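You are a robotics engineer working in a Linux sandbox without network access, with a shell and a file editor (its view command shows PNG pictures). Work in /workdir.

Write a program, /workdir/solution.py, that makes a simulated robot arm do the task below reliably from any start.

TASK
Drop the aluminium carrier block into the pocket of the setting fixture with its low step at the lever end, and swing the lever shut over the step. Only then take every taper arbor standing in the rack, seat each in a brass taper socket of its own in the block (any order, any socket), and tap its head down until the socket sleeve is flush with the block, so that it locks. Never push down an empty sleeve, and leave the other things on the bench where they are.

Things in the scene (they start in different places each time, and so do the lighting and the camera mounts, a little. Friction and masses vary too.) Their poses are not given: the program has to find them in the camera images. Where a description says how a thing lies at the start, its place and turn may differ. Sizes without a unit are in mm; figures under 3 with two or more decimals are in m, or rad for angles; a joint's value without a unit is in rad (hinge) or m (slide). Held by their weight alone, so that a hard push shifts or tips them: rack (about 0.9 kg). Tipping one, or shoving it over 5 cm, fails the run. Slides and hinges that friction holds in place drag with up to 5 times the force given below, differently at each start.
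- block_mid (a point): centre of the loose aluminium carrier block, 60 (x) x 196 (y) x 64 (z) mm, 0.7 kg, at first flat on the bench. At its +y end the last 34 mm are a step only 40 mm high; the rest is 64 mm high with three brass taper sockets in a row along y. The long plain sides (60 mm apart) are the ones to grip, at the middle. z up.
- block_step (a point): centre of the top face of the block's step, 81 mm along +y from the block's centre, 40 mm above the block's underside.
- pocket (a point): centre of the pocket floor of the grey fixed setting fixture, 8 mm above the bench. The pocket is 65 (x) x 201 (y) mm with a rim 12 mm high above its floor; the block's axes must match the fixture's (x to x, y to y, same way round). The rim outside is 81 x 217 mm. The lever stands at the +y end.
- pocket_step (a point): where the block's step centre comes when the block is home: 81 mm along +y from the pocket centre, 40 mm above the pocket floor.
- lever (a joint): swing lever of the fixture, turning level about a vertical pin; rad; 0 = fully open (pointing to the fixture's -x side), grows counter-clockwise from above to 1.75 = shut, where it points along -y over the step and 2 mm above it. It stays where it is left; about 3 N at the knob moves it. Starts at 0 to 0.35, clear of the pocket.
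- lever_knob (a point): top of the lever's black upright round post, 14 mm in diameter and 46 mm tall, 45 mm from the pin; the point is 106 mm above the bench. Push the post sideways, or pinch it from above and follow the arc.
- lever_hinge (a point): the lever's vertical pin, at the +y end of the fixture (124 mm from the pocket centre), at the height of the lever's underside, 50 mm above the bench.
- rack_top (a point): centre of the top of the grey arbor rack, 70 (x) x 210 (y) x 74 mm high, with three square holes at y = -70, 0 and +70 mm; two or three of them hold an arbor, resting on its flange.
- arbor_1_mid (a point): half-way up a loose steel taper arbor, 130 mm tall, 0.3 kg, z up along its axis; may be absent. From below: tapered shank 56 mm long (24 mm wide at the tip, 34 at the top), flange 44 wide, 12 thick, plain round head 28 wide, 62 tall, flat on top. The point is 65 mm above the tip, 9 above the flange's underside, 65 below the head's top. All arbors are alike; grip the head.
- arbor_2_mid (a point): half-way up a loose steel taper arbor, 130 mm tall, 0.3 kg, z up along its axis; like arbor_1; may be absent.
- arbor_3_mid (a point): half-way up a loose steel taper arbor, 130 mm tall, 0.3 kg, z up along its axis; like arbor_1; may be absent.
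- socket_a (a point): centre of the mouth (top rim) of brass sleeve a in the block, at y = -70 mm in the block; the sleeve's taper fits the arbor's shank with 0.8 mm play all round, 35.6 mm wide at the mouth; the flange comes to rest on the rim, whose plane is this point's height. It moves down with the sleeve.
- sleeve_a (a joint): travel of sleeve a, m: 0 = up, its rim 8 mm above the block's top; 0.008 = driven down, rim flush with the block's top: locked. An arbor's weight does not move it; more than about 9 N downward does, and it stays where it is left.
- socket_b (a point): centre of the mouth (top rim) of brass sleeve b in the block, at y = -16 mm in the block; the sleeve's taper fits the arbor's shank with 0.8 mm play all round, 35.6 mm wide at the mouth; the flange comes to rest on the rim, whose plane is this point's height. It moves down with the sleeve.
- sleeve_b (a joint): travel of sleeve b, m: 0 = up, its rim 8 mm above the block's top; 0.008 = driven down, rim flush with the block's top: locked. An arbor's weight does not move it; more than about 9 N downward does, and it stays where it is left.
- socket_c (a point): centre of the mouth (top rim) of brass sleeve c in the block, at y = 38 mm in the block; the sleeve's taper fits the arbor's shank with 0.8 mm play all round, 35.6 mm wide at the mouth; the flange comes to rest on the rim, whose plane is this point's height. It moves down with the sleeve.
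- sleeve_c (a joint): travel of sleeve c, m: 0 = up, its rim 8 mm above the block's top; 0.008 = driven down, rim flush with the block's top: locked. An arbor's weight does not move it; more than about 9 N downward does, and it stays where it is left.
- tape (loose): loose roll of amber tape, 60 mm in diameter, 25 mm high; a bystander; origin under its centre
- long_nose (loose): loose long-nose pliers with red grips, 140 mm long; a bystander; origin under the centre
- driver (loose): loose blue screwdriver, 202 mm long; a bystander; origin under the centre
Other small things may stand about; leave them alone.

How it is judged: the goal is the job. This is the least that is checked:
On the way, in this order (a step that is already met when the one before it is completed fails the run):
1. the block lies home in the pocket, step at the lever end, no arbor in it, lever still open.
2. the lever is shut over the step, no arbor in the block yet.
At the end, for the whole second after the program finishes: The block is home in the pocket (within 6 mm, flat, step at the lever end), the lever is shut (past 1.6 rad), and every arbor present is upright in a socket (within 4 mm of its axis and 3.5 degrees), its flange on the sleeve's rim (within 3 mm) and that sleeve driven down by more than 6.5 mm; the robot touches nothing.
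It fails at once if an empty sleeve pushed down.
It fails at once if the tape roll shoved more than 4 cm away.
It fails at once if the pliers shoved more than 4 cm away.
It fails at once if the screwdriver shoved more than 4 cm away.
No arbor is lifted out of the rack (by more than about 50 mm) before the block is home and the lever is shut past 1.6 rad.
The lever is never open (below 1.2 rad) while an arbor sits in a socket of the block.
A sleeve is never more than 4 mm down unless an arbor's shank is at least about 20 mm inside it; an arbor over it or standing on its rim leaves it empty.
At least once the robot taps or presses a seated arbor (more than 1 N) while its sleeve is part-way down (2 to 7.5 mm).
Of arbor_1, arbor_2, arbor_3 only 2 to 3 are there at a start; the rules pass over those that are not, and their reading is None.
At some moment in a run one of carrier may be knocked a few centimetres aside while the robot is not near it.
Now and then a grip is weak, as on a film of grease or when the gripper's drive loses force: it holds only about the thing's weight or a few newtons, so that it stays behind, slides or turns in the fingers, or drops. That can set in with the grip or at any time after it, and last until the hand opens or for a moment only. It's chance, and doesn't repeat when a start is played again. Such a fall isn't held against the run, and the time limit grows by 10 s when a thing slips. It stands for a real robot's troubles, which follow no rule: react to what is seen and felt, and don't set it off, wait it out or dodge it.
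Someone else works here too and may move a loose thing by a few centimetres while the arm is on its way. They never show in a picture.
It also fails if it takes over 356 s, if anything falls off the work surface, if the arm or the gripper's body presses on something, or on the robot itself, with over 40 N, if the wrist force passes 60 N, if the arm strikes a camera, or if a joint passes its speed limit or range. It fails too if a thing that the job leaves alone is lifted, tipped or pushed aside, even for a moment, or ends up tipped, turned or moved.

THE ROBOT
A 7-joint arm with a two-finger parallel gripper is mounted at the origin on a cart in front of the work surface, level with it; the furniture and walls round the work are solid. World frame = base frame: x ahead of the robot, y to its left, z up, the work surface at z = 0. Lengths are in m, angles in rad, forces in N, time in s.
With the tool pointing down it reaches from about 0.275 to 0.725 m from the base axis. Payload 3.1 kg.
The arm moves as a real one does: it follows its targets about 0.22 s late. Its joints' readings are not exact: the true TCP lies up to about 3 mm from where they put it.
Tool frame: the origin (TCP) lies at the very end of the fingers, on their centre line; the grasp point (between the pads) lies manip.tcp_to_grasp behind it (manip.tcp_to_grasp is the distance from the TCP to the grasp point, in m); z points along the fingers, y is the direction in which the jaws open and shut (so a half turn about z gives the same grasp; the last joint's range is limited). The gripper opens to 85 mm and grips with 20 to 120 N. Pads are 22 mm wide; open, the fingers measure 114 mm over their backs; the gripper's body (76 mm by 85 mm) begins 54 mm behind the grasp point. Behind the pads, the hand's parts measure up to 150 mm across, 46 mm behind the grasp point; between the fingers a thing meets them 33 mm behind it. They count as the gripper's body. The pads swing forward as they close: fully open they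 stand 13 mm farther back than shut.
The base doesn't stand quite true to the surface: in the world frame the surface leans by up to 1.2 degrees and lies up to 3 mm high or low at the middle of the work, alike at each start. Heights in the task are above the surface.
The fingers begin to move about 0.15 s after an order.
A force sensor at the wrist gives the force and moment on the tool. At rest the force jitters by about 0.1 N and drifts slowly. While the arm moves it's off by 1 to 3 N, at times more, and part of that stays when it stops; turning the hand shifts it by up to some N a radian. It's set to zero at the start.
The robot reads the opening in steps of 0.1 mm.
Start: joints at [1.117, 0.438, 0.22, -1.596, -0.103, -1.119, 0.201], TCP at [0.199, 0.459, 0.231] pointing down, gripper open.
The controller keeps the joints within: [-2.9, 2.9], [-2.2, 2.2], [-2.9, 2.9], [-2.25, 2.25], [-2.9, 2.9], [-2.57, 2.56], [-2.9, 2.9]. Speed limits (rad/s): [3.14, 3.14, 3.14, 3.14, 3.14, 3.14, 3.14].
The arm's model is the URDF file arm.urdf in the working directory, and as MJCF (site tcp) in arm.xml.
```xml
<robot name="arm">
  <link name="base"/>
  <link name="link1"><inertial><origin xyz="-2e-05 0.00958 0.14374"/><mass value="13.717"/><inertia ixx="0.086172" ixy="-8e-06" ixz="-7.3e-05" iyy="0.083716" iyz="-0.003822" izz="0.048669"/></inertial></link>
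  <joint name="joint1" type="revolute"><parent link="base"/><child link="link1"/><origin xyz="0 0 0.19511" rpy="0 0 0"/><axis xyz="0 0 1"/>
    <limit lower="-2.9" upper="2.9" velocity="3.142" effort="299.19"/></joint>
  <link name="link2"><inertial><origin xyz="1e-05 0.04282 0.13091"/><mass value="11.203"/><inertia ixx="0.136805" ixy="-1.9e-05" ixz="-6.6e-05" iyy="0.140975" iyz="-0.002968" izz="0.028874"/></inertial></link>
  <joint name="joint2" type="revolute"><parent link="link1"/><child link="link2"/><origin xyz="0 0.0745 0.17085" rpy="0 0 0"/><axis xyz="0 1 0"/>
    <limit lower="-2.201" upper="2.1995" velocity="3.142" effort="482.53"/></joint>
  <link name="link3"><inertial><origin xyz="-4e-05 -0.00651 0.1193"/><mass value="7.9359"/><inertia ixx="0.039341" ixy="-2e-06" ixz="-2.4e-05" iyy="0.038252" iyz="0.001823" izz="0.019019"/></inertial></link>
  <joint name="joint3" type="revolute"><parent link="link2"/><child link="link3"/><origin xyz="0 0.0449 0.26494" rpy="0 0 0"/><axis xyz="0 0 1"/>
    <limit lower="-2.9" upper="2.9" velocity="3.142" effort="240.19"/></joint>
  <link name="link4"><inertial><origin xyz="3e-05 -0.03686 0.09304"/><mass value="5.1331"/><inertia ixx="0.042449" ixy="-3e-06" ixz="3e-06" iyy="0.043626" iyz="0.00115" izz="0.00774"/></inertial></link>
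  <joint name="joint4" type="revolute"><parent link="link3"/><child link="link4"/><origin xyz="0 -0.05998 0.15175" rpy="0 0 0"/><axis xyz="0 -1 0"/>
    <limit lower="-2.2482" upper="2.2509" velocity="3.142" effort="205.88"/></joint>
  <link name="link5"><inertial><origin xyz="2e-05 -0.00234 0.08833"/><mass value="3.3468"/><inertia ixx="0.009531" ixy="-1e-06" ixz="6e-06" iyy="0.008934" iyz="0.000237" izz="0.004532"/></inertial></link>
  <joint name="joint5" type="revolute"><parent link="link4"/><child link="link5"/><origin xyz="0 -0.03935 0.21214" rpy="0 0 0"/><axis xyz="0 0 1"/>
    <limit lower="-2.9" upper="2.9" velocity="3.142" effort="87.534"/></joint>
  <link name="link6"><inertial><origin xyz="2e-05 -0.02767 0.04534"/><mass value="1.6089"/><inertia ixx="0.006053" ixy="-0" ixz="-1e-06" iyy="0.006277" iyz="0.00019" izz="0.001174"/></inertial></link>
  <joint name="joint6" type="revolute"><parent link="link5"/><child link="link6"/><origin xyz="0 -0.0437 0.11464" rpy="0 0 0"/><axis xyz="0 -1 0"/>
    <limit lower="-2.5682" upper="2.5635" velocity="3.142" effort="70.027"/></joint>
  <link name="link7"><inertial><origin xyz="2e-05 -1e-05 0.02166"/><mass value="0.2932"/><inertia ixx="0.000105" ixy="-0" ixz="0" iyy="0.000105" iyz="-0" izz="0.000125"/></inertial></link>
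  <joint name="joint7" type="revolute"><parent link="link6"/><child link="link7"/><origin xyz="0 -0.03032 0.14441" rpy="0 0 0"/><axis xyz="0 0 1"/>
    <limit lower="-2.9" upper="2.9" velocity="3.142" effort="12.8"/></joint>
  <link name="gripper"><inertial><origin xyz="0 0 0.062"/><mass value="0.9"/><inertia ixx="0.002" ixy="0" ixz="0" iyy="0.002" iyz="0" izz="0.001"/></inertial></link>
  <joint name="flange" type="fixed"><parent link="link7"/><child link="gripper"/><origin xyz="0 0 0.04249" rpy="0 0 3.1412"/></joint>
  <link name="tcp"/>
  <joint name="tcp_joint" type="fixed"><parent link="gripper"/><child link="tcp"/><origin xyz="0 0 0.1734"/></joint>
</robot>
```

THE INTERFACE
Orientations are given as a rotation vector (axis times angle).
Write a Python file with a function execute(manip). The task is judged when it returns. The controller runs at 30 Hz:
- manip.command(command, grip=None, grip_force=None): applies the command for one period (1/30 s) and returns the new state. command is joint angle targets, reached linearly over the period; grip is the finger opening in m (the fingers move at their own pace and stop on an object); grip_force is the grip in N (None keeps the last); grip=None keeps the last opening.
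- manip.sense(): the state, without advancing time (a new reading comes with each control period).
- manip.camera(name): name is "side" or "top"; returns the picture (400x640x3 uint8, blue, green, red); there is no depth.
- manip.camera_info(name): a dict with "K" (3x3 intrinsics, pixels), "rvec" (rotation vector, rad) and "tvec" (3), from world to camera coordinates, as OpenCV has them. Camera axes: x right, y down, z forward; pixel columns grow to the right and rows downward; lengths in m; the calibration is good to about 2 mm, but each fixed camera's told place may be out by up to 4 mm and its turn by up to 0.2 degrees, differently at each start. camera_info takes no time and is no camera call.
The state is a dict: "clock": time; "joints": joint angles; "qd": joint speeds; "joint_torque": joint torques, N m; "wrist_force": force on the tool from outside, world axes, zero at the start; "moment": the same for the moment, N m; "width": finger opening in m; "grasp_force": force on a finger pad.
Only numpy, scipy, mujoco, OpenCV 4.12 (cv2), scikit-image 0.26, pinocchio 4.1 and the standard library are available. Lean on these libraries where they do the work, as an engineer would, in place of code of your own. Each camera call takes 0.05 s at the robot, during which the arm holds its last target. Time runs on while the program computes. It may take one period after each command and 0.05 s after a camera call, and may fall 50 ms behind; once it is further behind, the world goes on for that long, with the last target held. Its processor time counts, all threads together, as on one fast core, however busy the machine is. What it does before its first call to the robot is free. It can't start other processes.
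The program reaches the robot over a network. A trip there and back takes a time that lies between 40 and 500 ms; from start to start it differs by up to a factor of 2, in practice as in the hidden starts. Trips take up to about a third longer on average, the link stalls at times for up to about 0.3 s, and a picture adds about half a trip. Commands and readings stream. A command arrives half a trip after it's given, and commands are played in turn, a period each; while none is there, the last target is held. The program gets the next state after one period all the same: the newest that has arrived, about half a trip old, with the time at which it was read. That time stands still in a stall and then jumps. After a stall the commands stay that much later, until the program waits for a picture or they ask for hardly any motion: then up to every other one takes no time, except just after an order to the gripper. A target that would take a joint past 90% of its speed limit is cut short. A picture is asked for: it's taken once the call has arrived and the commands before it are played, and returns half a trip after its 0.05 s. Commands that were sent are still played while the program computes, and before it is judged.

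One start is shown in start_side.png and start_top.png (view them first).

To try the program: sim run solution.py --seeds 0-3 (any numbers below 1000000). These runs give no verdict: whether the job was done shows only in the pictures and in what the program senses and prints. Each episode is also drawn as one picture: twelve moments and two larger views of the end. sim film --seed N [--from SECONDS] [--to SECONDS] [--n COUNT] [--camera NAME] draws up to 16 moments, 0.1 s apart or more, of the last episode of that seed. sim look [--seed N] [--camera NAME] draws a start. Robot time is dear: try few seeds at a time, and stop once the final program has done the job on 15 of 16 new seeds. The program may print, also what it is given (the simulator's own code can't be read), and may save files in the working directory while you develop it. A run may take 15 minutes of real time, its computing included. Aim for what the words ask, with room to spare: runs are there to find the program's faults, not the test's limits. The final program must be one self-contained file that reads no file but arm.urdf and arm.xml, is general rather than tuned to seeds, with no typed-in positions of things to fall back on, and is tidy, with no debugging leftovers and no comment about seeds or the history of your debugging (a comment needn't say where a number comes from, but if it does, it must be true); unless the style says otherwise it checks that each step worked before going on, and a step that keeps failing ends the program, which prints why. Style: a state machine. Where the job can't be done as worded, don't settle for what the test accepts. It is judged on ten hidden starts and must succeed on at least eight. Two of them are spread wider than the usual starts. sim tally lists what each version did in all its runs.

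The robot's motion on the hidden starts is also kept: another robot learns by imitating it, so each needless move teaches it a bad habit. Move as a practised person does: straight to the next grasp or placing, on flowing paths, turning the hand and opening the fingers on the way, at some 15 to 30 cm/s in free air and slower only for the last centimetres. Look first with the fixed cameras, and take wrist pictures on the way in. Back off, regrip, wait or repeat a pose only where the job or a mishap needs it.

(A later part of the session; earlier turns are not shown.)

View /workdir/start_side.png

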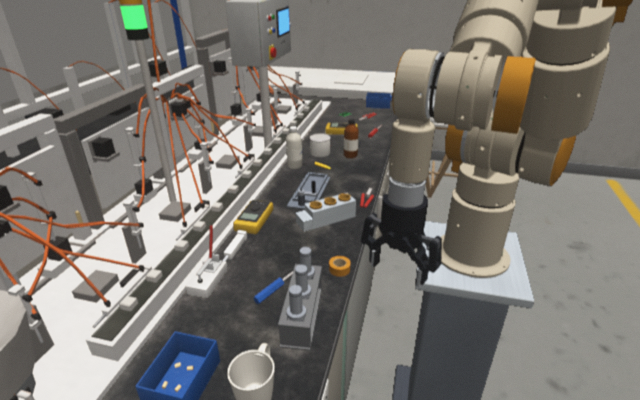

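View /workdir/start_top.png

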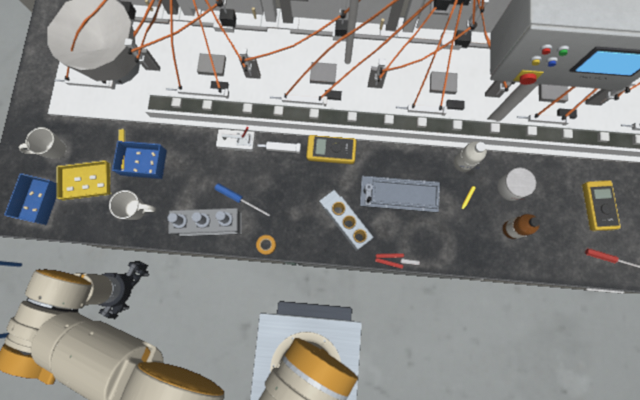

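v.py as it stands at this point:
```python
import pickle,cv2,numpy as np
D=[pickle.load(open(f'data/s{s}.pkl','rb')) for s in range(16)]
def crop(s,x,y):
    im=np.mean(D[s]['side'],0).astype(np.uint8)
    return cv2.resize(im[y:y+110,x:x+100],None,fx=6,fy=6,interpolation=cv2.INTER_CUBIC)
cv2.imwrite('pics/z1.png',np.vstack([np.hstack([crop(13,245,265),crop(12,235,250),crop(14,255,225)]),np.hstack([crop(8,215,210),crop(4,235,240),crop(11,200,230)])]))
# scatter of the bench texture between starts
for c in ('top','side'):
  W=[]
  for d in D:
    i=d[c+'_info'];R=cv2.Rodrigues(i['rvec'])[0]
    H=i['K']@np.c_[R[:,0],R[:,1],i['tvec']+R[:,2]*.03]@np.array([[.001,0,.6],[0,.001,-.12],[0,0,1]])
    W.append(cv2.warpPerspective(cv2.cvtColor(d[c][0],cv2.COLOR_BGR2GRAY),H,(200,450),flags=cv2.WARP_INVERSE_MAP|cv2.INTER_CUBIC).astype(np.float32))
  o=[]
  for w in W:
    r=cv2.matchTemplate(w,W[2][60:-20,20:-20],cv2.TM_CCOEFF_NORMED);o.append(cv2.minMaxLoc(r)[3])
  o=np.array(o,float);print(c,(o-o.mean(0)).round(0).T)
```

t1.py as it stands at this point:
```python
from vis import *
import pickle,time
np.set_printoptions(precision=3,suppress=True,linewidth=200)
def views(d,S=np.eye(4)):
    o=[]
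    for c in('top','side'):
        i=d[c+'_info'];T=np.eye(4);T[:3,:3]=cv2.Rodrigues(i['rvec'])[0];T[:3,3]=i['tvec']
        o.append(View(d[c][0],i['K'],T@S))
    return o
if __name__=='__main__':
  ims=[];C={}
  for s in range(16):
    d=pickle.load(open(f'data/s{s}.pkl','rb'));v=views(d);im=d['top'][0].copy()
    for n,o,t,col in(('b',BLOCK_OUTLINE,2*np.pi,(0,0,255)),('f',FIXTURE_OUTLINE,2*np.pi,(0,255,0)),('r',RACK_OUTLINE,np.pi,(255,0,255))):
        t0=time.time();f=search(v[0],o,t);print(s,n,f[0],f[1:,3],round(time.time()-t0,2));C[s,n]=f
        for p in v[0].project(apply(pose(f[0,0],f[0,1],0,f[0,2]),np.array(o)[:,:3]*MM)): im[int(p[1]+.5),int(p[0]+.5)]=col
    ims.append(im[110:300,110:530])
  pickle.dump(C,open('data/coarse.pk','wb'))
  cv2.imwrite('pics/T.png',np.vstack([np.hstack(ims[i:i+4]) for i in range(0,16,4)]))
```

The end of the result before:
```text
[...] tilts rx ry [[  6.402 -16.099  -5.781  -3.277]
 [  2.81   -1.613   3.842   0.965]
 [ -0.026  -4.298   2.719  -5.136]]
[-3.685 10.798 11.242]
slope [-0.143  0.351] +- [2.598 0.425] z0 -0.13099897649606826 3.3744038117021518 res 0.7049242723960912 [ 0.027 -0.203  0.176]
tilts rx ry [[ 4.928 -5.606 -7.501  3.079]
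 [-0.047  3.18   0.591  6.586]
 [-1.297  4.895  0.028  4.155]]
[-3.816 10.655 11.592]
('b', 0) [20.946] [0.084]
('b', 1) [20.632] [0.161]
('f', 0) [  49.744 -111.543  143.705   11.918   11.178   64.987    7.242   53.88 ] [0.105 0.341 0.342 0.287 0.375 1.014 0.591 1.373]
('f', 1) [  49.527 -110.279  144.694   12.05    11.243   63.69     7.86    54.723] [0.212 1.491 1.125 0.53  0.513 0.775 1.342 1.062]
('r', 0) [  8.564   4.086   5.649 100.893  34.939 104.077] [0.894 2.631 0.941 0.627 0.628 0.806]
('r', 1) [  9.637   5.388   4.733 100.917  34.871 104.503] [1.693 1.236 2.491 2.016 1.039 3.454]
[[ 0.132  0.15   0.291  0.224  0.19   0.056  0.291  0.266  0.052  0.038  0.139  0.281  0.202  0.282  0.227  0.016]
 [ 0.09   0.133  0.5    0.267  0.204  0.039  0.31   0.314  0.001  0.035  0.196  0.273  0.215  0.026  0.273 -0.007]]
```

```bash
cd /workdir; sed -i 's/py0=-110\./py0=-112./; s/bl=53\./bl=54./' vis.py
cat > arm.py <<'E'
import mujoco
PERIOD = 1 / 30
BENCH = pose(0.5, 0, -0.003, 0, 0.0116, -0.010) @ pose(-0.5)
DOWN = np.array([[0., 1, 0, 0], [1, 0, 0, 0], [0, 0, -1, 0], [0, 0, 0, 1]])

class Arm:
    def __init__(self, manip):
        self.model = mujoco.MjModel.from_xml_path("arm.xml")
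        self.data = mujoco.MjData(self.model)
        self.manip = manip
        self.log = []
        if manip is None: return
        self.state = manip.sense()
        self.q = np.array(self.state["joints"])
        T = self.hand(self.q)
        self.at = np.array([*T[:3, 3], np.arctan2(T[1, 0], T[0, 0]), 0.0, self.q[2]])

    def hand(self, q):
        self.data.qpos[:] = q
        mujoco.mj_kinematics(self.model, self.data)
        T = np.eye(4)
        T[:3, :3], T[:3, 3] = self.data.site_xmat[0].reshape(3, 3), self.data.site_xpos[0]
        return np.linalg.solve(BENCH, T) @ DOWN

    def solve(self, point, q, rounds=4):
        goal = pose(*point[:5])
        J = np.zeros((7, 7)); J[6, 2] = 0.05
        q = q.copy()
        for _ in range(rounds):
            T = self.hand(q)
            mujoco.mj_comPos(self.model, self.data)
            mujoco.mj_jacSite(self.model, self.data, J[:3], J[3:6], 0)
            e = np.r_[BENCH[:3,:3]@(goal[:3, 3] - T[:3, 3]), BENCH[:3,:3]@Rotation.from_matrix(goal[:3, :3] @ T[:3, :3].T).as_rotvec(), 0.05 * (point[5] - q[2])]
            q += np.clip(np.linalg.solve(J.T @ J + 1e-4 * np.eye(7), J.T @ e),-.2,.2)
        return q

    def send(self, point, grip=None, force=None):
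        self.at = np.array(point)
        self.q = self.solve(point, self.q)
        self.state = s = self.manip.command(self.q, grip, force)
        self.log.append(np.r_[s['clock'], point[:4], self.hand(s['joints'])[:3,3], s['wrist_force'], s['moment'], s['width'], s['grasp_force'], self.q, s['joints']])
        return s

    def move(self, legs, stop=None, grip=None, force=None):
        points, times = [self.at], [0.0]
        for point, speed in legs:
            d = np.array(point) - points[-1]
            times.append(times[-1] + max(np.linalg.norm(d[:3]) / speed, np.abs(d[3:]).max() / 1.4, 1e-3))
            points.append(np.array(point,float))
        window = np.hanning(15)[1:-1]; window /= window.sum()
        t = np.arange(1-len(window), times[-1] / PERIOD + len(window)) * PERIOD
        path = np.array([np.convolve(np.interp(t, times, c), window, "valid") for c in np.transpose(points)]).T
        for point in path[1:]:
            s = self.send(point, grip, force)
            if stop and stop(s): return True
        return False

    def hold(self, t, grip=None, force=None):
        for _ in range(int(t*30)): self.send(self.at, grip, force)
E
cat > x1.py <<'E'
import pickle
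def execute(manip):
    arm=Arm(manip);shots=[]
    def look():
        o=[];d={}
        for c in('top','side'):
            i=manip.camera_info(c);T=np.eye(4);T[:3,:3]=cv2.Rodrigues(i['rvec'])[0];T[:3,3]=i['tvec']
            d[c]=[manip.camera(c)];d[c+'_info']=i;o.append(View(d[c][0],i['K'],T@BENCH))
        d['s']=manip.sense();d['at']=arm.at;shots.append(d);return o
    try:
        top,side=look();print(arm.at)
        B,F,L=block_shape(),fixture_shape(),lever_shape()
        b=fit([top],lambda p:[(B,pose(p[0],p[1],0,p[2]))],search(top,BLOCK_OUTLINE)[0,:3],[.001,.001,.012])[0]
        f=fit([top],lambda p:[(F,pose(p[0],p[1],0,p[2])),(L,pose(p[0],p[1],0,p[2])@pose(0,.124,0,p[3]-1.75-np.pi/2))],[*search(top,FIXTURE_OUTLINE)[0,:3],.17],[.001,.001,.012,.03])[0]
        f[2]-=2*np.pi*round(f[2]/2/np.pi);print(b,f)
        k=np.pi*round((arm.at[3]-1.2-b[2])/np.pi);yb=b[2]+k;yf=f[2]+k
        arm.move([([b[0],b[1],.12,yb,0,-.5],.25)]);arm.hold(.4);look()
        arm.move([([b[0],b[1],.028,yb,0,-.5],.15)]);arm.hold(.3);arm.hold(1.2,0.,80);look()
        arm.move([([b[0],b[1],.17,yb,0,-.5],.2),([f[0],f[1],.17,yf,0,.7],.25),([f[0],f[1],.06,yf,0,.7],.2)]);arm.hold(1.);look()
        f0=arm.state['wrist_force'][2]
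        arm.move([([f[0],f[1],.03,yf,0,.7],.006)],lambda s:s['wrist_force'][2]-f0>5);arm.hold(1.5);look()
        arm.hold(1,.085)
        p=arm.at.copy();p[2]=.13;arm.move([(p,.15)]);look();arm.hold(1.5,0.,80)
        p[:2]=apply(pose(f[0],f[1],0,f[2]),[0,.083,0])[:2];p[3]+=np.pi/2*0
        p[:2]=apply(pose(f[0],f[1],0,f[2]),[.1,0,0])[:2];p[:2]=b[:2];p[3]=yb
        h=arm.at.copy();h[2]=.15;a=p.copy();a[2]=.15;c=p.copy();c[2]=.008;e=p.copy();e[2]=-.01
        arm.move([(h,.2),(a,.25),(c,.15)]);arm.hold(.7);look();f0=arm.state['wrist_force'][2]
        arm.move([(e,.003)],lambda s:s['wrist_force'][2]-f0>15);arm.hold(1.5);arm.move([(a,.1)])
    finally:
        pickle.dump((shots,np.array(arm.log)),open('data/x1.pk','wb'))
E
cat vis.py arm.py x1.py > exp.py; time sim run exp.py --seeds 0
```

```text
seed 0: stopped at 32.82 s: the force at the wrist passed 60 N (32.82 s, 0.25 s of it while the program computed)
  peaks (forces smoothed over 0.04 s; joint_speed as a share of its limit): {'wrist_N': 60.9, 'joint_speed': 0.38}
  printed:
    [ 0.19989961  0.45875982  0.23010859 -0.40909697  0.          0.22058057]
    [0.43068466 0.12428975 0.60838862] [ 0.49505721 -0.19044267 -0.21570514  0.14543999]
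seed 0 drawn, picture: /workdir/pics/film_17_0.png
1 run

real	1m32.534s
user	0m0.044s
sys	0m0.012s
```

```bash
cd /workdir; python -c "import matplotlib" ; cat > v.py <<'E'
import pickle,cv2,numpy as np
np.set_printoptions(precision=2,suppress=True,linewidth=200,threshold=100000)
S,L=pickle.load(open('data/x1.pk','rb'))
r=[np.hstack([d['top'][0][60:330,150:500],d['side'][0][50:320,220:450]]) for d in S[1:]]
cv2.imwrite('pics/T.png',cv2.resize(np.vstack([np.hstack(r[i:i+2]) for i in (0,2,4)]),None,fx=1.7,fy=1.7,interpolation=cv2.INTER_CUBIC))
M=np.c_[L[:,0],L[:,1:4]*1e3,L[:,5:8]*1e3,L[:,8:14],L[:,14]*1e3,L[:,15]]
print(M[:-70:9]);print(M[-70::2])
E
python v.py
```

View /workdir/pics/T.png

```text
[[   0.82  199.93  458.71  230.09  199.97  458.72  230.13   -0.03   -0.34   -0.14   -0.03   -0.      0.     85.4     0.  ]
 [   1.11  218.36  432.01  221.3   200.03  459.06  230.34    0.4     0.18   -0.29    0.     -0.01    0.     85.4     0.  ]
 [   1.41  259.28  372.7   201.78  209.17  445.22  225.67   -0.71    1.97   -0.42    0.06    0.04    0.     85.4     0.  ]
 [   1.72  300.4   313.11  182.16  246.37  391.66  208.27    2.17    1.31   -0.52   -0.04   -0.05   -0.02   85.4     0.  ]
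 [   2.02  341.51  253.53  162.55  287.91  334.08  191.69    2.81   -1.94    0.25   -0.07   -0.06   -0.04   85.4     0.  ]
 [   2.32  382.62  193.95  142.93  328.28  274.33  171.29    2.62   -1.05    2.48   -0.12   -0.12   -0.03   85.4     0.  ]
 [   2.62  421.69  137.33  124.29  367.22  213.87  150.41    3.04   -4.93   -0.33   -0.17   -0.11   -0.04   85.4     0.  ]
 [   2.92  430.68  124.29  120.    409.66  156.38  130.89    4.78   -6.45   -0.55   -0.25   -0.14   -0.09   85.4     0.  ]
 [   3.22  430.68  124.29  120.    428.25  128.35  121.4     2.27   -7.5     0.21   -0.26   -0.08   -0.07   85.4     0.  ]
 [   4.1   430.68  124.29  112.    430.67  124.31  120.      2.03   -6.66   -0.14   -0.24   -0.06   -0.07   85.4     0.  ]
 [   4.4   430.68  124.29   70.    430.04  125.02  115.9     1.07   -6.64    0.39   -0.27   -0.05   -0.07   85.4     0.  ]
 [   4.7   430.68  124.29   31.86  431.16  125.08   80.94    1.87   -7.98    0.38   -0.25   -0.08   -0.07   85.4     0.  ]
 [   4.99  430.68  124.29   28.    429.19  124.     41.31    3.25   -6.79   -0.37   -0.24   -0.07   -0.06   85.4     0.  ]
 [   5.3   430.68  124.29   28.    429.71  124.18   28.92    2.62   -6.8    -0.32   -0.24   -0.08   -0.07   85.4     0.  ]
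 [   5.6   430.68  124.29   28.    430.62  124.34   28.28    2.18   -6.88   -0.04   -0.23   -0.07   -0.08   76.6     0.  ]
 [   5.9   430.68  124.29   28.    431.78  124.42   28.65    3.1    -5.94    5.64   -0.16    0.06   -0.08   58.9    92.43]
 [   6.2   430.68  124.29   28.    431.79  124.42   28.64    2.8    -5.38    8.09   -0.12    0.2    -0.05   58.9    92.54]
 [   7.08  430.68  124.29   28.87  431.78  124.43   28.64    2.89   -5.49    8.04   -0.15    0.21   -0.06   58.9    92.54]
 [   7.38  430.68  124.29   68.    431.78  124.42   28.64    2.95   -5.47    8.06   -0.14    0.21   -0.06   58.9    92.54]
 [   7.68  430.68  124.29  128.    433.36  122.71   54.04    1.06   -6.7    -8.48   -0.24   -0.07   -0.08   58.9    90.39]
 [   7.97  435.5   100.75  168.78  430.35  121.31  108.5     0.71   -7.21   -9.04   -0.32    0.05   -0.06   58.9    90.43]
 [   8.28  450.22   28.77  170.    436.14  111.16  160.17    4.03   -4.27   -7.32    0.05   -0.21   -0.05   58.9    90.46]
 [   8.58  465.25  -44.71  170.    444.89   47.33  169.16    1.99   -7.05   -9.54   -0.27   -0.08   -0.07   58.9    90.46]
 [   8.87  480.28 -118.19  170.    458.64  -21.65  169.67   -0.25   -7.51   -9.95   -0.29   -0.01   -0.07   58.9    90.48]
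 [   9.18  493.45 -182.57  162.57  476.08  -99.06  169.54    0.5    -8.59   -8.33   -0.31    0.     -0.07   58.9    90.49]
 [   9.45  495.06 -190.44  109.    488.54 -162.    170.69   -0.49   -8.54   -6.52   -0.38    0.08   -0.07   58.9    90.52]
 [   9.78  495.06 -190.44   62.73  492.15 -194.87  133.9    -0.66   -8.24   -7.31   -0.33    0.03   -0.08   58.9    90.53]
 [  10.08  495.06 -190.44   60.    492.31 -196.67   82.53   -0.37   -7.41   -9.39   -0.28    0.02   -0.05   58.9    90.57]
 [  10.38  495.06 -190.44   60.    494.9  -192.37   63.11   -0.63   -7.85   -8.7    -0.26    0.01   -0.08   58.9    90.51]
 [  10.68  495.06 -190.44   60.    495.12 -191.04   60.68   -0.49   -8.2    -7.97   -0.3     0.03   -0.07   58.9    90.5 ]
 [  11.57  495.06 -190.44   60.    495.06 -190.45   60.01   -0.8    -8.07   -8.31   -0.3     0.05   -0.08   58.9    90.49]
 [  11.88  495.06 -190.44   59.19  495.06 -190.45   60.     -0.79   -8.08   -8.4    -0.29    0.04   -0.08   58.9    90.49]
 [  12.17  495.06 -190.44   57.4   495.1  -190.42   59.54   -0.68   -8.11   -8.55   -0.31    0.05   -0.07   58.9    90.49]
 [  12.47  495.06 -190.44   55.6   495.11 -190.26   57.93   -0.89   -7.63   -8.25   -0.3     0.03   -0.07   58.9    90.49]
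 [  12.78  495.06 -190.44   53.8   495.01 -190.58   56.12   -0.49   -7.71   -8.46   -0.29    0.02   -0.08   58.9    90.49]
 [  13.07  495.06 -190.44   52.    495.06 -190.43   54.37   -0.21   -7.95   -8.17   -0.32    0.02   -0.07   58.9    90.49]
 [  13.38  495.06 -190.44   50.2   495.13 -190.26   52.52   -0.79   -8.03   -8.42   -0.3     0.04   -0.09   58.9    90.49]
 [  13.67  495.06 -190.44   48.4   495.03 -190.58   50.79   -0.65   -8.15   -8.31   -0.31    0.03   -0.08   58.9    90.49]
 [  13.97  495.06 -190.44   46.6   495.08 -190.4    48.93   -1.23   -7.9    -7.68   -0.3     0.04   -0.07   58.9    90.49]
 [  14.28  495.06 -190.44   44.8   495.12 -190.36   47.13   -0.68   -7.99   -8.26   -0.28    0.03   -0.06   58.9    90.49]
 [  14.57  495.06 -190.44   43.    495.01 -190.55   45.38   -0.75   -8.35   -8.19   -0.31    0.04   -0.06   58.9    90.49]
 [  14.88  495.06 -190.44   41.2   495.05 -190.47   43.53   -0.57   -8.35   -8.52   -0.31    0.04   -0.07   58.9    90.49]
 [  15.18  495.06 -190.44   39.4   495.05 -190.47   41.73   -0.88   -8.03   -8.11   -0.3     0.05   -0.07   58.9    90.49]
 [  15.47  495.06 -190.44   37.6   495.05 -190.47   39.93   -0.82   -8.22   -8.39   -0.3     0.04   -0.07   58.9    90.49]
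 [  15.78  495.06 -190.44   35.8   495.05 -190.47   38.13   -0.34   -7.83   -8.44   -0.31    0.02   -0.08   58.9    90.49]
 [  16.07  495.06 -190.44   34.4   495.16 -190.57   36.79   -4.59   -5.97    5.77    0.25    0.56   -0.14   58.9    92.22]
 [  16.38  495.06 -190.44   34.4   495.45 -190.99   36.48   -9.83   -2.53   28.16    0.9     1.76   -0.25   58.9    95.72]
 [  16.68  495.06 -190.44   34.4   495.47 -191.07   36.36  -10.15   -1.69   30.46    1.01    1.89   -0.22   58.9    96.11]
 [  16.98  495.06 -190.44   34.4   495.47 -191.06   36.36  -10.24   -1.65   30.69    1.03    1.91   -0.22   58.9    96.1 ]
 [  17.27  495.06 -190.44   34.4   495.47 -191.06   36.36  -10.22   -1.59   30.64    1.02    1.9    -0.23   58.9    96.1 ]
 [  18.15  495.06 -190.44   34.4   495.46 -191.06   36.36  -10.19   -1.65   30.69    1.03    1.93   -0.21   58.9    96.1 ]
 [  18.46  495.06 -190.44   34.4   496.17 -190.52   35.11    0.43   -7.6    -0.71   -0.22   -0.07   -0.09   65.9     0.  ]
 [  18.76  495.06 -190.44   34.4   495.92 -190.05   34.61   -0.79   -7.98    0.06   -0.29    0.03   -0.07   85.      0.  ]
 [  19.05  495.06 -190.44   34.4   495.83 -190.08   34.53   -0.43   -8.4    -0.16   -0.3     0.03   -0.07   85.      0.  ]
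 [  19.36  495.06 -190.44   45.94  495.79 -190.11   34.51   -0.76   -8.31   -0.44   -0.3     0.04   -0.08   85.      0.  ]
 [  19.66  495.06 -190.44   89.4   490.95 -187.95   36.16   -1.67   -7.17   -1.34   -0.27    0.08   -0.07   85.      0.  ]
 [  19.95  495.06 -190.44  126.74  491.77 -192.85   73.3    -1.07   -9.5     0.01   -0.32    0.05   -0.07   85.      0.  ]
 [  20.84  495.06 -190.44  130.    494.79 -190.32  129.55   -0.62   -8.13   -0.02   -0.3     0.03   -0.07   85.      0.  ]
 [  21.14  495.06 -190.44  130.    495.02 -190.38  129.92   -0.78   -7.99   -0.07   -0.31    0.04   -0.08   72.8     0.  ]
 [  21.43  495.06 -190.44  130.    495.06 -190.4   129.98   -0.78   -8.     -0.08   -0.28    0.04   -0.07   29.      0.  ]
 [  21.74  495.06 -190.44  130.    495.08 -190.42  130.     -0.79   -8.01   -0.09   -0.29    0.01   -0.09    0.      0.  ]
 [  22.04  495.06 -190.44  130.    495.08 -190.42  130.01   -0.75   -7.94   -0.08   -0.29    0.03   -0.08    0.      0.  ]
 [  22.15  495.06 -190.44  130.87  495.07 -190.41  130.     -0.83   -7.88   -0.11   -0.29    0.04   -0.07    0.      0.  ]
 [  22.62  489.83 -164.88  149.13  494.93 -190.61  129.99   -0.79   -8.08   -0.12   -0.29    0.03   -0.08    0.      0.  ]
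 [  22.94  475.02  -92.47  150.    495.47 -183.24  142.6    -0.99   -8.17    0.71   -0.37   -0.02   -0.07    0.      0.  ]
 [  23.24  459.99  -18.99  150.    481.99 -125.24  150.75   -0.99   -8.4     0.46   -0.32    0.02   -0.07    0.      0.  ]
 [  23.53  444.96   54.49  150.    468.    -54.91  151.65    1.36   -6.34   -1.68   -0.27   -0.03   -0.06    0.      0.  ]
 [  23.81  432.08  117.47  143.57  454.32   12.11  151.8     3.4    -7.13   -0.53   -0.26   -0.05   -0.09    0.      0.  ]
 [  24.06  430.68  124.29  102.75  442.01   72.87  151.7     1.04   -6.22   -1.21   -0.26   -0.05   -0.08    0.      0.  ]
 [  24.44  430.68  124.29   57.75  430.73  121.05  129.39    0.99   -7.56   -0.47   -0.26   -0.03   -0.08    0.      0.  ]
 [  24.74  430.68  124.29   15.86  432.14  123.08  100.82    1.06   -7.74    0.14   -0.24   -0.06   -0.07    0.      0.  ]
 [  25.02  430.68  124.29    8.    432.28  125.66   59.49    2.01   -7.4    -1.06   -0.27   -0.03   -0.09    0.      0.  ]
 [  25.33  430.68  124.29    8.    448.49  131.36   22.87    1.61   -7.26   -0.54   -0.25   -0.07   -0.07    0.      0.  ]
 [  25.64  430.68  124.29    8.    454.55  132.34   14.91    1.82   -7.44    0.28   -0.37   -0.     -0.09   -0.      0.  ]
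 [  26.73  430.68  124.29    7.77  455.54  131.34   14.25    2.08   -7.03    0.52   -0.29   -0.04   -0.08   -0.      0.  ]
 [  26.92  430.68  124.29    6.9   455.55  131.34   14.23    2.04   -7.03    0.56   -0.29   -0.03   -0.09   -0.      0.  ]
 [  27.33  430.68  124.29    6.    455.74  131.2    13.72    2.05   -7.13    0.49   -0.31   -0.02   -0.09   -0.      0.  ]
 [  27.63  430.68  124.29    5.1   456.09  131.13   13.12    1.27   -8.21    2.29   -0.43    0.05   -0.1    -0.      0.  ]
 [  27.93  430.68  124.29    4.2   456.47  130.89   12.32   -0.29  -10.79    4.48   -0.69    0.15   -0.13   -0.      0.  ]
 [  28.23  430.68  124.29    3.3   456.86  130.97   11.51   -0.4   -11.59    5.32   -0.81    0.14   -0.15   -0.      0.  ]
 [  28.42  430.68  124.29    2.4   457.12  131.38   10.99   -0.08  -11.43    5.1    -0.82    0.13   -0.17   -0.      0.  ]
 [  28.83  430.68  124.29    1.5   457.63  131.49    9.82    0.08  -11.36    5.17   -0.77    0.11   -0.17   -0.      0.  ]
 [  29.12  430.68  124.29    0.6   457.95  131.53    9.13    0.4   -11.47    5.15   -0.79    0.1    -0.17   -0.      0.  ]
 [  29.43  430.68  124.29   -0.3   458.32  131.57    8.28   -0.02  -11.58    5.09   -0.79    0.13   -0.17   -0.      0.  ]
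 [  29.73  430.68  124.29   -1.2   458.67  131.61    7.43    0.08  -11.46    4.97   -0.78    0.1    -0.19   -0.      0.  ]
 [  30.03  430.68  124.29   -2.1   459.02  131.65    6.58    0.18  -11.5     4.81   -0.76    0.11   -0.18   -0.      0.  ]
 [  30.33  430.68  124.29   -3.    459.37  131.68    5.73   -0.11  -11.59    5.85   -0.76    0.1    -0.17   -0.      0.  ]]
[[ 30.43 430.68 124.29  -3.3  459.48 131.7    5.45   0.43 -11.81   4.58  -0.77   0.09  -0.19  -0.     0.  ]
 [ 30.5  430.68 124.29  -3.5  459.56 131.7    5.26   0.26 -11.52   5.49  -0.76   0.1   -0.18  -0.     0.  ]
 [ 30.56 430.68 124.29  -3.7  459.61 131.7    5.09   0.32 -11.7    4.71  -0.77   0.09  -0.2   -0.     0.  ]
 [ 30.63 430.68 124.29  -3.9  459.7  131.7    4.88  -0.03 -11.8    5.45  -0.77   0.07  -0.19  -0.     0.  ]
 [ 30.7  430.68 124.29  -4.1  459.77 131.72   4.68   0.19 -11.39   4.95  -0.76   0.1   -0.19  -0.     0.  ]
 [ 30.77 430.68 124.29  -4.3  459.86 131.72   4.5   -0.16 -11.44   5.74  -0.75   0.09  -0.2   -0.     0.  ]
 [ 30.83 430.68 124.29  -4.5  459.92 131.73   4.31   0.47 -11.39   5.3   -0.76   0.07  -0.18  -0.     0.  ]
 [ 30.9  430.68 124.29  -4.7  459.99 131.73   4.12   0.02 -11.75   5.87  -0.77   0.08  -0.19  -0.     0.  ]
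 [ 30.97 430.68 124.29  -4.9  460.06 131.74   3.92   0.04 -11.57   5.09  -0.78   0.08  -0.2   -0.     0.  ]
 [ 31.03 430.68 124.29  -5.1  460.13 131.75   3.73  -0.08 -11.8    5.76  -0.75   0.09  -0.21  -0.     0.  ]
 [ 31.1  430.68 124.29  -5.3  460.2  131.74   3.54   0.13 -11.67   5.42  -0.75   0.08  -0.18  -0.     0.  ]
 [ 31.17 430.68 124.29  -5.5  460.28 131.76   3.35   0.06 -11.72   5.7   -0.75   0.07  -0.19  -0.     0.  ]
 [ 31.23 430.68 124.29  -5.7  460.34 131.76   3.16   0.49 -11.39   4.66  -0.78   0.09  -0.2   -0.     0.  ]
 [ 31.28 430.68 124.29  -5.9  460.4  131.76   3.01   0.4  -11.33   4.96  -0.76   0.07  -0.2   -0.     0.  ]
 [ 31.37 430.68 124.29  -6.1  460.48 131.76   2.77   0.22 -11.67   4.86  -0.76   0.08  -0.21  -0.     0.  ]
 [ 31.43 430.68 124.29  -6.3  460.55 131.77   2.58   0.16 -11.92   5.55  -0.76   0.07  -0.21  -0.     0.  ]
 [ 31.5  430.68 124.29  -6.5  460.62 131.77   2.39   0.1  -11.47   4.8   -0.75   0.09  -0.19  -0.     0.  ]
 [ 31.57 430.68 124.29  -6.7  460.69 131.78   2.19   0.05 -11.71   5.66  -0.74   0.06  -0.2   -0.     0.  ]
 [ 31.63 430.68 124.29  -6.9  460.75 131.77   2.01   0.16 -11.45   5.    -0.76   0.08  -0.19  -0.     0.  ]
 [ 31.7  430.68 124.29  -7.1  460.82 131.77   1.81   0.13 -11.63   5.57  -0.75   0.06  -0.2   -0.     0.  ]
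 [ 31.75 430.68 124.29  -7.3  460.87 131.79   1.67  -0.09 -11.51   5.9   -0.75   0.06  -0.22  -0.     0.  ]
 [ 31.82 430.68 124.29  -7.5  460.93 131.79   1.47   0.37 -11.54   5.34  -0.76   0.06  -0.2   -0.     0.  ]
 [ 31.82 430.68 124.29  -7.7  460.93 131.79   1.47   0.37 -11.54   5.34  -0.76   0.06  -0.2   -0.     0.  ]
 [ 31.82 430.68 124.29  -7.9  460.93 131.79   1.47   0.37 -11.54   5.34  -0.76   0.06  -0.2   -0.     0.  ]
 [ 32.02 430.68 124.29  -8.1  461.14 131.8    0.87   0.03 -11.58   5.99  -0.73   0.05  -0.19  -0.     0.  ]
 [ 32.09 430.68 124.29  -8.3  461.21 131.8    0.69   0.23 -11.5    4.93  -0.76   0.09  -0.2   -0.     0.  ]
 [ 32.17 430.68 124.29  -8.5  461.29 131.79   0.47  -0.13 -11.73   6.26  -0.73   0.07  -0.2   -0.     0.  ]
 [ 32.23 430.68 124.29  -8.7  461.34 131.8    0.3   -0.28 -11.76   6.21  -0.73   0.08  -0.18  -0.     0.  ]
 [ 32.3  430.68 124.29  -8.9  461.42 131.8    0.09   0.1  -11.67   5.5   -0.74   0.09  -0.18  -0.     0.  ]
 [ 32.37 430.68 124.29  -9.1  461.47 131.81  -0.1   -1.09 -11.65   7.6   -0.71   0.22  -0.18  -0.     0.64]
 [ 32.42 430.68 124.29  -9.3  461.51 131.81  -0.21  -3.83 -11.61  12.75  -0.68   0.82  -0.15   0.     3.44]
 [ 32.5  430.68 124.29  -9.4  461.59 131.84  -0.3   -5.45 -10.61  18.38  -0.81   1.53  -0.19   0.     8.21]
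 [ 32.57 430.68 124.29  -9.4  461.64 131.83  -0.36 -10.73 -11.28  26.41  -0.85   2.53  -0.16   0.    12.55]
 [ 32.63 430.68 124.29  -9.4  461.68 131.82  -0.41 -15.35 -11.71  34.5   -0.79   3.47  -0.14   0.    16.42]
 [ 32.7  430.68 124.29  -9.4  461.73 131.82  -0.45 -20.25 -11.81  42.57  -0.77   4.39  -0.12   0.    20.17]]
Traceback (most recent call last):
  File "<string>", line 1, in <module>
    import matplotlib
ModuleNotFoundError: No module named 'matplotlib'
```

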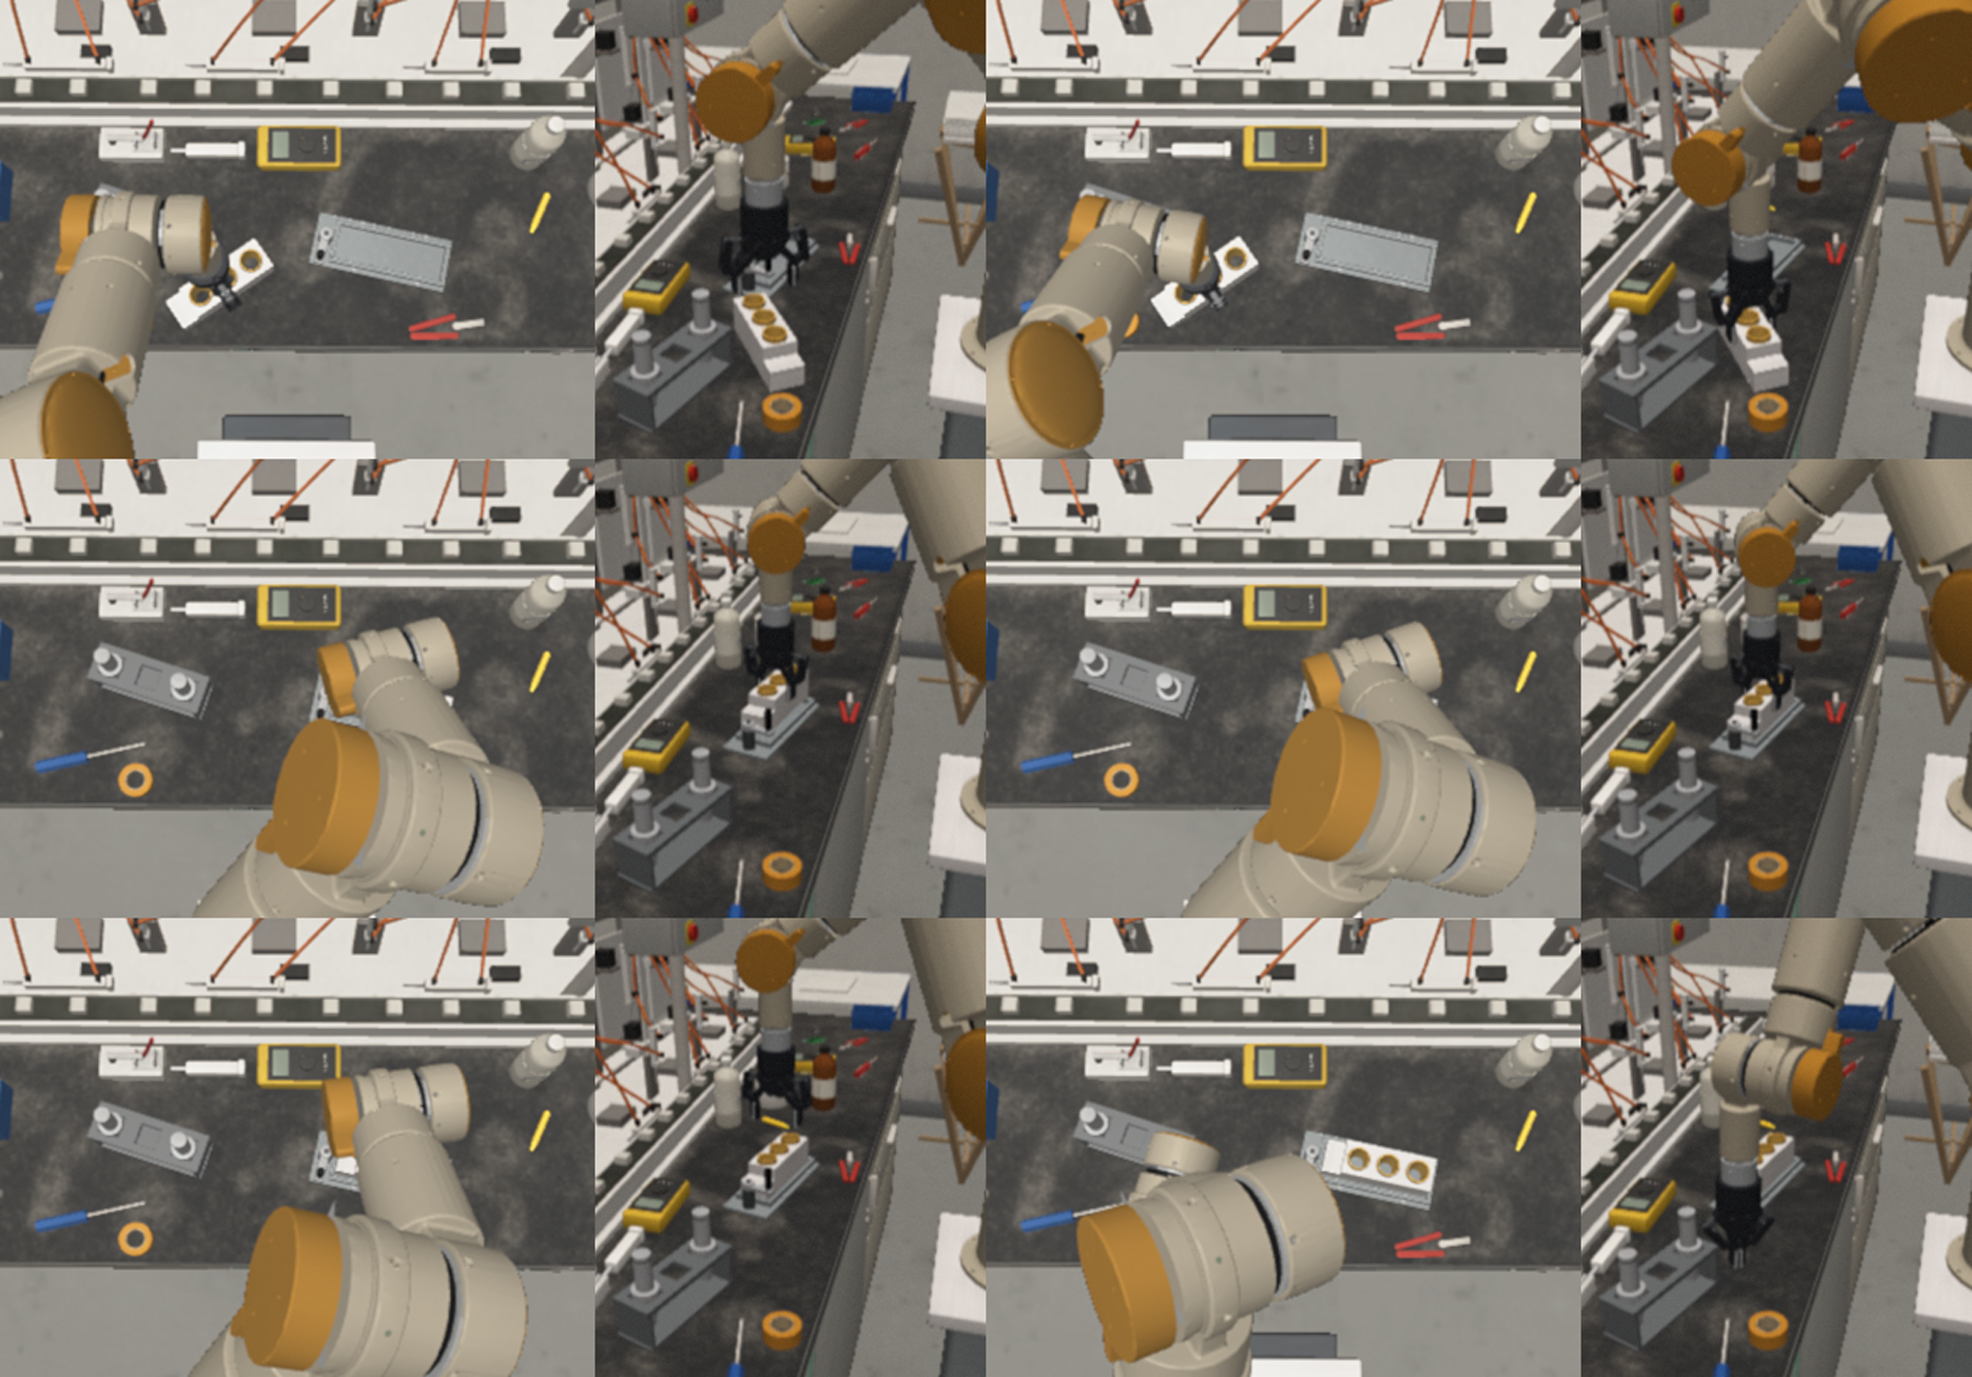

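```bash
cd /workdir; cat vis.py arm.py > lib0.py; cat > t4.py <<'E'
from lib0 import *
import pickle
np.set_printoptions(precision=2,suppress=True,linewidth=200)
S,L=pickle.load(open('data/x1.pk','rb'));L=L[L[:,0]<21]
qc,qm=L[:,16:23],L[:,23:30];n=np.arange(len(L))
for j in range(7):
    m=(n>5)&(n<70)|((L[:,0]>7.5)&(L[:,0]<10.6))
    e=[np.std((np.interp(n-d,n,qc[:,j])-qm[:,j])[m]) for d in np.arange(8,16,.1)];print(j,(8+.1*np.argmin(e))/30,min(e))
a=Arm(None);q0=np.array([0.3,0.4,0,-1.6,0,-1.1,-1])
for z in (.02,.12,.22,.27):
  for r in (.3,.36,.42,.5,.6,.68,.72,.75,.78):
    o=[]
    for s in (-.9,-.5,-.2,0,.3,.6):
        q=a.solve([r,0,z,0,0,s],q0,60);o.append('%5.2f/%5.2f/%3.0f'%(q[3],q[2],1e3*np.linalg.norm(a.hand(q)[:3,3]-[r,0,z])))
    print(z,r,*o,sep='  ')
from t1 import views
d=pickle.load(open('data/s0.pkl','rb'))
cv2.imwrite('pics/T.png',cv2.resize(np.hstack([S[1]['top'][0],S[1]['side'][0]]),None,fx=1.5,fy=1.5))
E
python t4.py
```

View /workdir/pics/T.png

```text
0 0.38999999999999996 0.010330454916931357
1 0.4066666666666666 0.006226020293166211
2 0.39666666666666667 0.010724929820554866
3 0.4033333333333334 0.006686641017559689
4 0.39666666666666667 0.008312922431737669
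5 0.4033333333333334 0.008579147303440383
6 0.38 0.008019497184837597
0.02  0.3  -1.95/-0.90/  0  -2.05/-0.50/  0  -2.19/-0.20/  0  -2.35/ 0.00/  0  -2.49/ 0.07/  5  -2.65/ 0.39/ 59
0.02  0.36  -1.77/-0.90/  0  -1.88/-0.50/  0  -2.03/-0.20/  0  -2.17/ 0.00/  0  -2.45/ 0.30/  0  -2.57/ 0.60/  0
0.02  0.42  -1.59/-0.90/  0  -1.71/-0.50/  0  -1.86/-0.20/  0  -1.98/-0.00/  0  -2.18/ 0.30/  0  -2.34/ 0.60/  0
0.02  0.5  -1.33/-0.90/  0  -1.45/-0.50/  0  -1.59/-0.20/  0  -1.70/ 0.00/  0  -1.88/ 0.30/  0  -2.03/ 0.60/  0
0.02  0.6  -0.95/-0.90/  0  -1.07/-0.50/  0  -1.20/-0.20/  0  -1.30/-0.00/  0  -1.46/ 0.30/  0  -1.62/ 0.60/  0
0.02  0.68  -0.57/-0.90/  0  -0.66/-0.50/  0  -0.78/-0.20/  0  -0.87/-0.00/  0  -1.04/ 0.30/  0  -1.21/ 0.60/  0
0.02  0.72  -0.31/-0.90/  0  -0.37/-0.50/  0  -0.47/-0.20/  0  -0.56/-0.00/  0  -0.74/ 0.30/  0  -0.92/ 0.60/  0
0.02  0.75  -0.02/-0.90/  0   0.00/-0.50/  0   0.06/-0.20/  0   0.00/-0.00/  1  -0.27/ 0.30/  0  -0.57/ 0.60/  0
0.02  0.78   0.28/-0.95/ 41   0.40/-0.57/230  -0.00/-0.24/200   0.09/ 0.02/ 31  -0.00/ 0.40/246  -0.40/ 0.63/ 98
0.12  0.3  -1.94/-0.90/  0  -2.08/-0.50/  0  -2.22/-0.20/  0  -2.31/-0.00/  0  -2.43/ 0.30/  0  -2.54/ 0.60/  0
0.12  0.36  -1.77/-0.90/  0  -1.90/-0.50/  0  -2.04/-0.20/  0  -2.13/ 0.00/  0  -2.26/ 0.30/  0  -2.38/ 0.60/  0
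0.12  0.42  -1.58/-0.90/  0  -1.71/-0.50/  0  -1.85/-0.20/  0  -1.94/-0.00/  0  -2.07/ 0.30/  0  -2.20/ 0.60/  0
0.12  0.5  -1.31/-0.90/  0  -1.44/-0.50/  0  -1.57/-0.20/  0  -1.66/-0.00/  0  -1.80/ 0.30/  0  -1.93/ 0.60/  0
0.12  0.6  -0.93/-0.90/  0  -1.04/-0.50/  0  -1.16/-0.20/  0  -1.26/ 0.00/  0  -1.40/ 0.30/  0  -1.55/ 0.60/  0
0.12  0.68  -0.53/-0.90/  0  -0.62/-0.50/  0  -0.73/-0.20/  0  -0.82/ 0.00/  0  -0.98/ 0.30/  0  -1.14/ 0.60/  0
0.12  0.72  -0.25/-0.90/  0  -0.30/-0.50/  0  -0.39/-0.20/  0  -0.48/-0.00/  0  -0.65/ 0.30/  0  -0.84/ 0.60/  0
0.12  0.75   0.10/-0.90/  0   0.26/-0.51/  2  -0.00/-0.22/ 27  -0.13/-0.01/ 42  -0.00/ 0.32/ 12  -0.30/ 0.60/  0
0.12  0.78   0.30/-0.96/ 35   0.40/-0.58/318  -0.00/-0.36/255  -0.00/ 0.03/328  -0.00/ 0.51/328  -0.40/ 0.66/163
0.22  0.3  -1.88/-0.90/  0  -2.00/-0.50/  0  -2.10/-0.20/  0  -2.16/ 0.00/  0  -2.25/ 0.30/  0  -2.33/ 0.60/  0
0.22  0.36  -1.69/-0.90/  0  -1.82/-0.50/  0  -1.93/-0.20/  0  -2.00/-0.00/  0  -2.10/ 0.30/  0  -2.19/ 0.60/  0
0.22  0.42  -1.50/-0.90/  0  -1.63/-0.50/  0  -1.74/-0.20/  0  -1.82/ 0.00/  0  -1.93/ 0.30/  0  -2.03/ 0.60/  0
0.22  0.5  -1.23/-0.90/  0  -1.35/-0.50/  0  -1.47/-0.20/  0  -1.55/ 0.00/  0  -1.67/ 0.30/  0  -1.79/ 0.60/  0
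0.22  0.6  -0.83/-0.90/  0  -0.93/-0.50/  0  -1.05/-0.20/  0  -1.13/ 0.00/  0  -1.27/ 0.30/  0  -1.40/ 0.60/  0
0.22  0.68  -0.38/-0.90/  0  -0.46/-0.50/  0  -0.56/-0.20/  0  -0.65/-0.00/  0  -0.80/ 0.30/  0  -0.97/ 0.60/  0
0.22  0.72  -0.03/-0.90/  0  -0.01/-0.50/  0  -0.00/-0.20/  0  -0.00/ 0.00/  0  -0.30/ 0.30/  0  -0.56/ 0.60/  0
0.22  0.75   0.38/-0.93/ 54   0.40/-0.56/235  -0.00/-0.39/213  -0.00/ 0.03/281  -0.00/ 0.46/267  -0.40/ 0.66/ 97
0.22  0.78   0.40/-1.01/127   0.40/-0.59/ 22   0.40/-0.34/248  -0.00/-0.12/242  -0.40/ 0.66/364  -0.40/ 0.70/295
0.27  0.3  -1.81/-0.90/  0  -1.92/-0.50/  0  -2.01/-0.20/  0  -2.07/ 0.00/  0  -2.15/ 0.30/  0  -2.22/ 0.60/  0
0.27  0.36  -1.63/-0.90/  0  -1.75/-0.50/  0  -1.84/-0.20/  0  -1.91/ 0.00/  0  -2.00/ 0.30/  0  -2.09/ 0.60/  0
0.27  0.42  -1.44/-0.90/  0  -1.56/-0.50/  0  -1.66/-0.20/  0  -1.73/-0.00/  0  -1.84/ 0.30/  0  -1.93/ 0.60/  0
0.27  0.5  -1.16/-0.90/  0  -1.28/-0.50/  0  -1.38/-0.20/  0  -1.46/-0.00/  0  -1.58/ 0.30/  0  -1.69/ 0.60/  0
0.27  0.6  -0.74/-0.90/  0  -0.84/-0.50/  0  -0.95/-0.20/  0  -1.04/ 0.00/  0  -1.17/ 0.30/  0  -1.30/ 0.60/  0
0.27  0.68  -0.26/-0.90/  0  -0.32/-0.50/  0  -0.41/-0.20/  0  -0.49/-0.00/  0  -0.65/ 0.30/  0  -0.82/ 0.60/  0
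0.27  0.72   0.27/-0.90/  0   0.40/-0.53/ 45  -0.00/-0.26/ 84  -0.17/-0.01/ 64  -0.00/ 0.35/121  -0.40/ 0.62/ 12
0.27  0.75   0.40/-0.99/ 33   0.34/-0.89/201   0.08/-0.33/119  -0.00/-0.07/172  -0.40/ 0.62/267  -0.40/ 0.69/216
0.27  0.78   0.40/-1.01/275   0.40/-0.75/170   0.40/-0.43/244  -0.00/ 0.13/417  -0.40/ 0.66/374  -0.40/ 0.71/319
```

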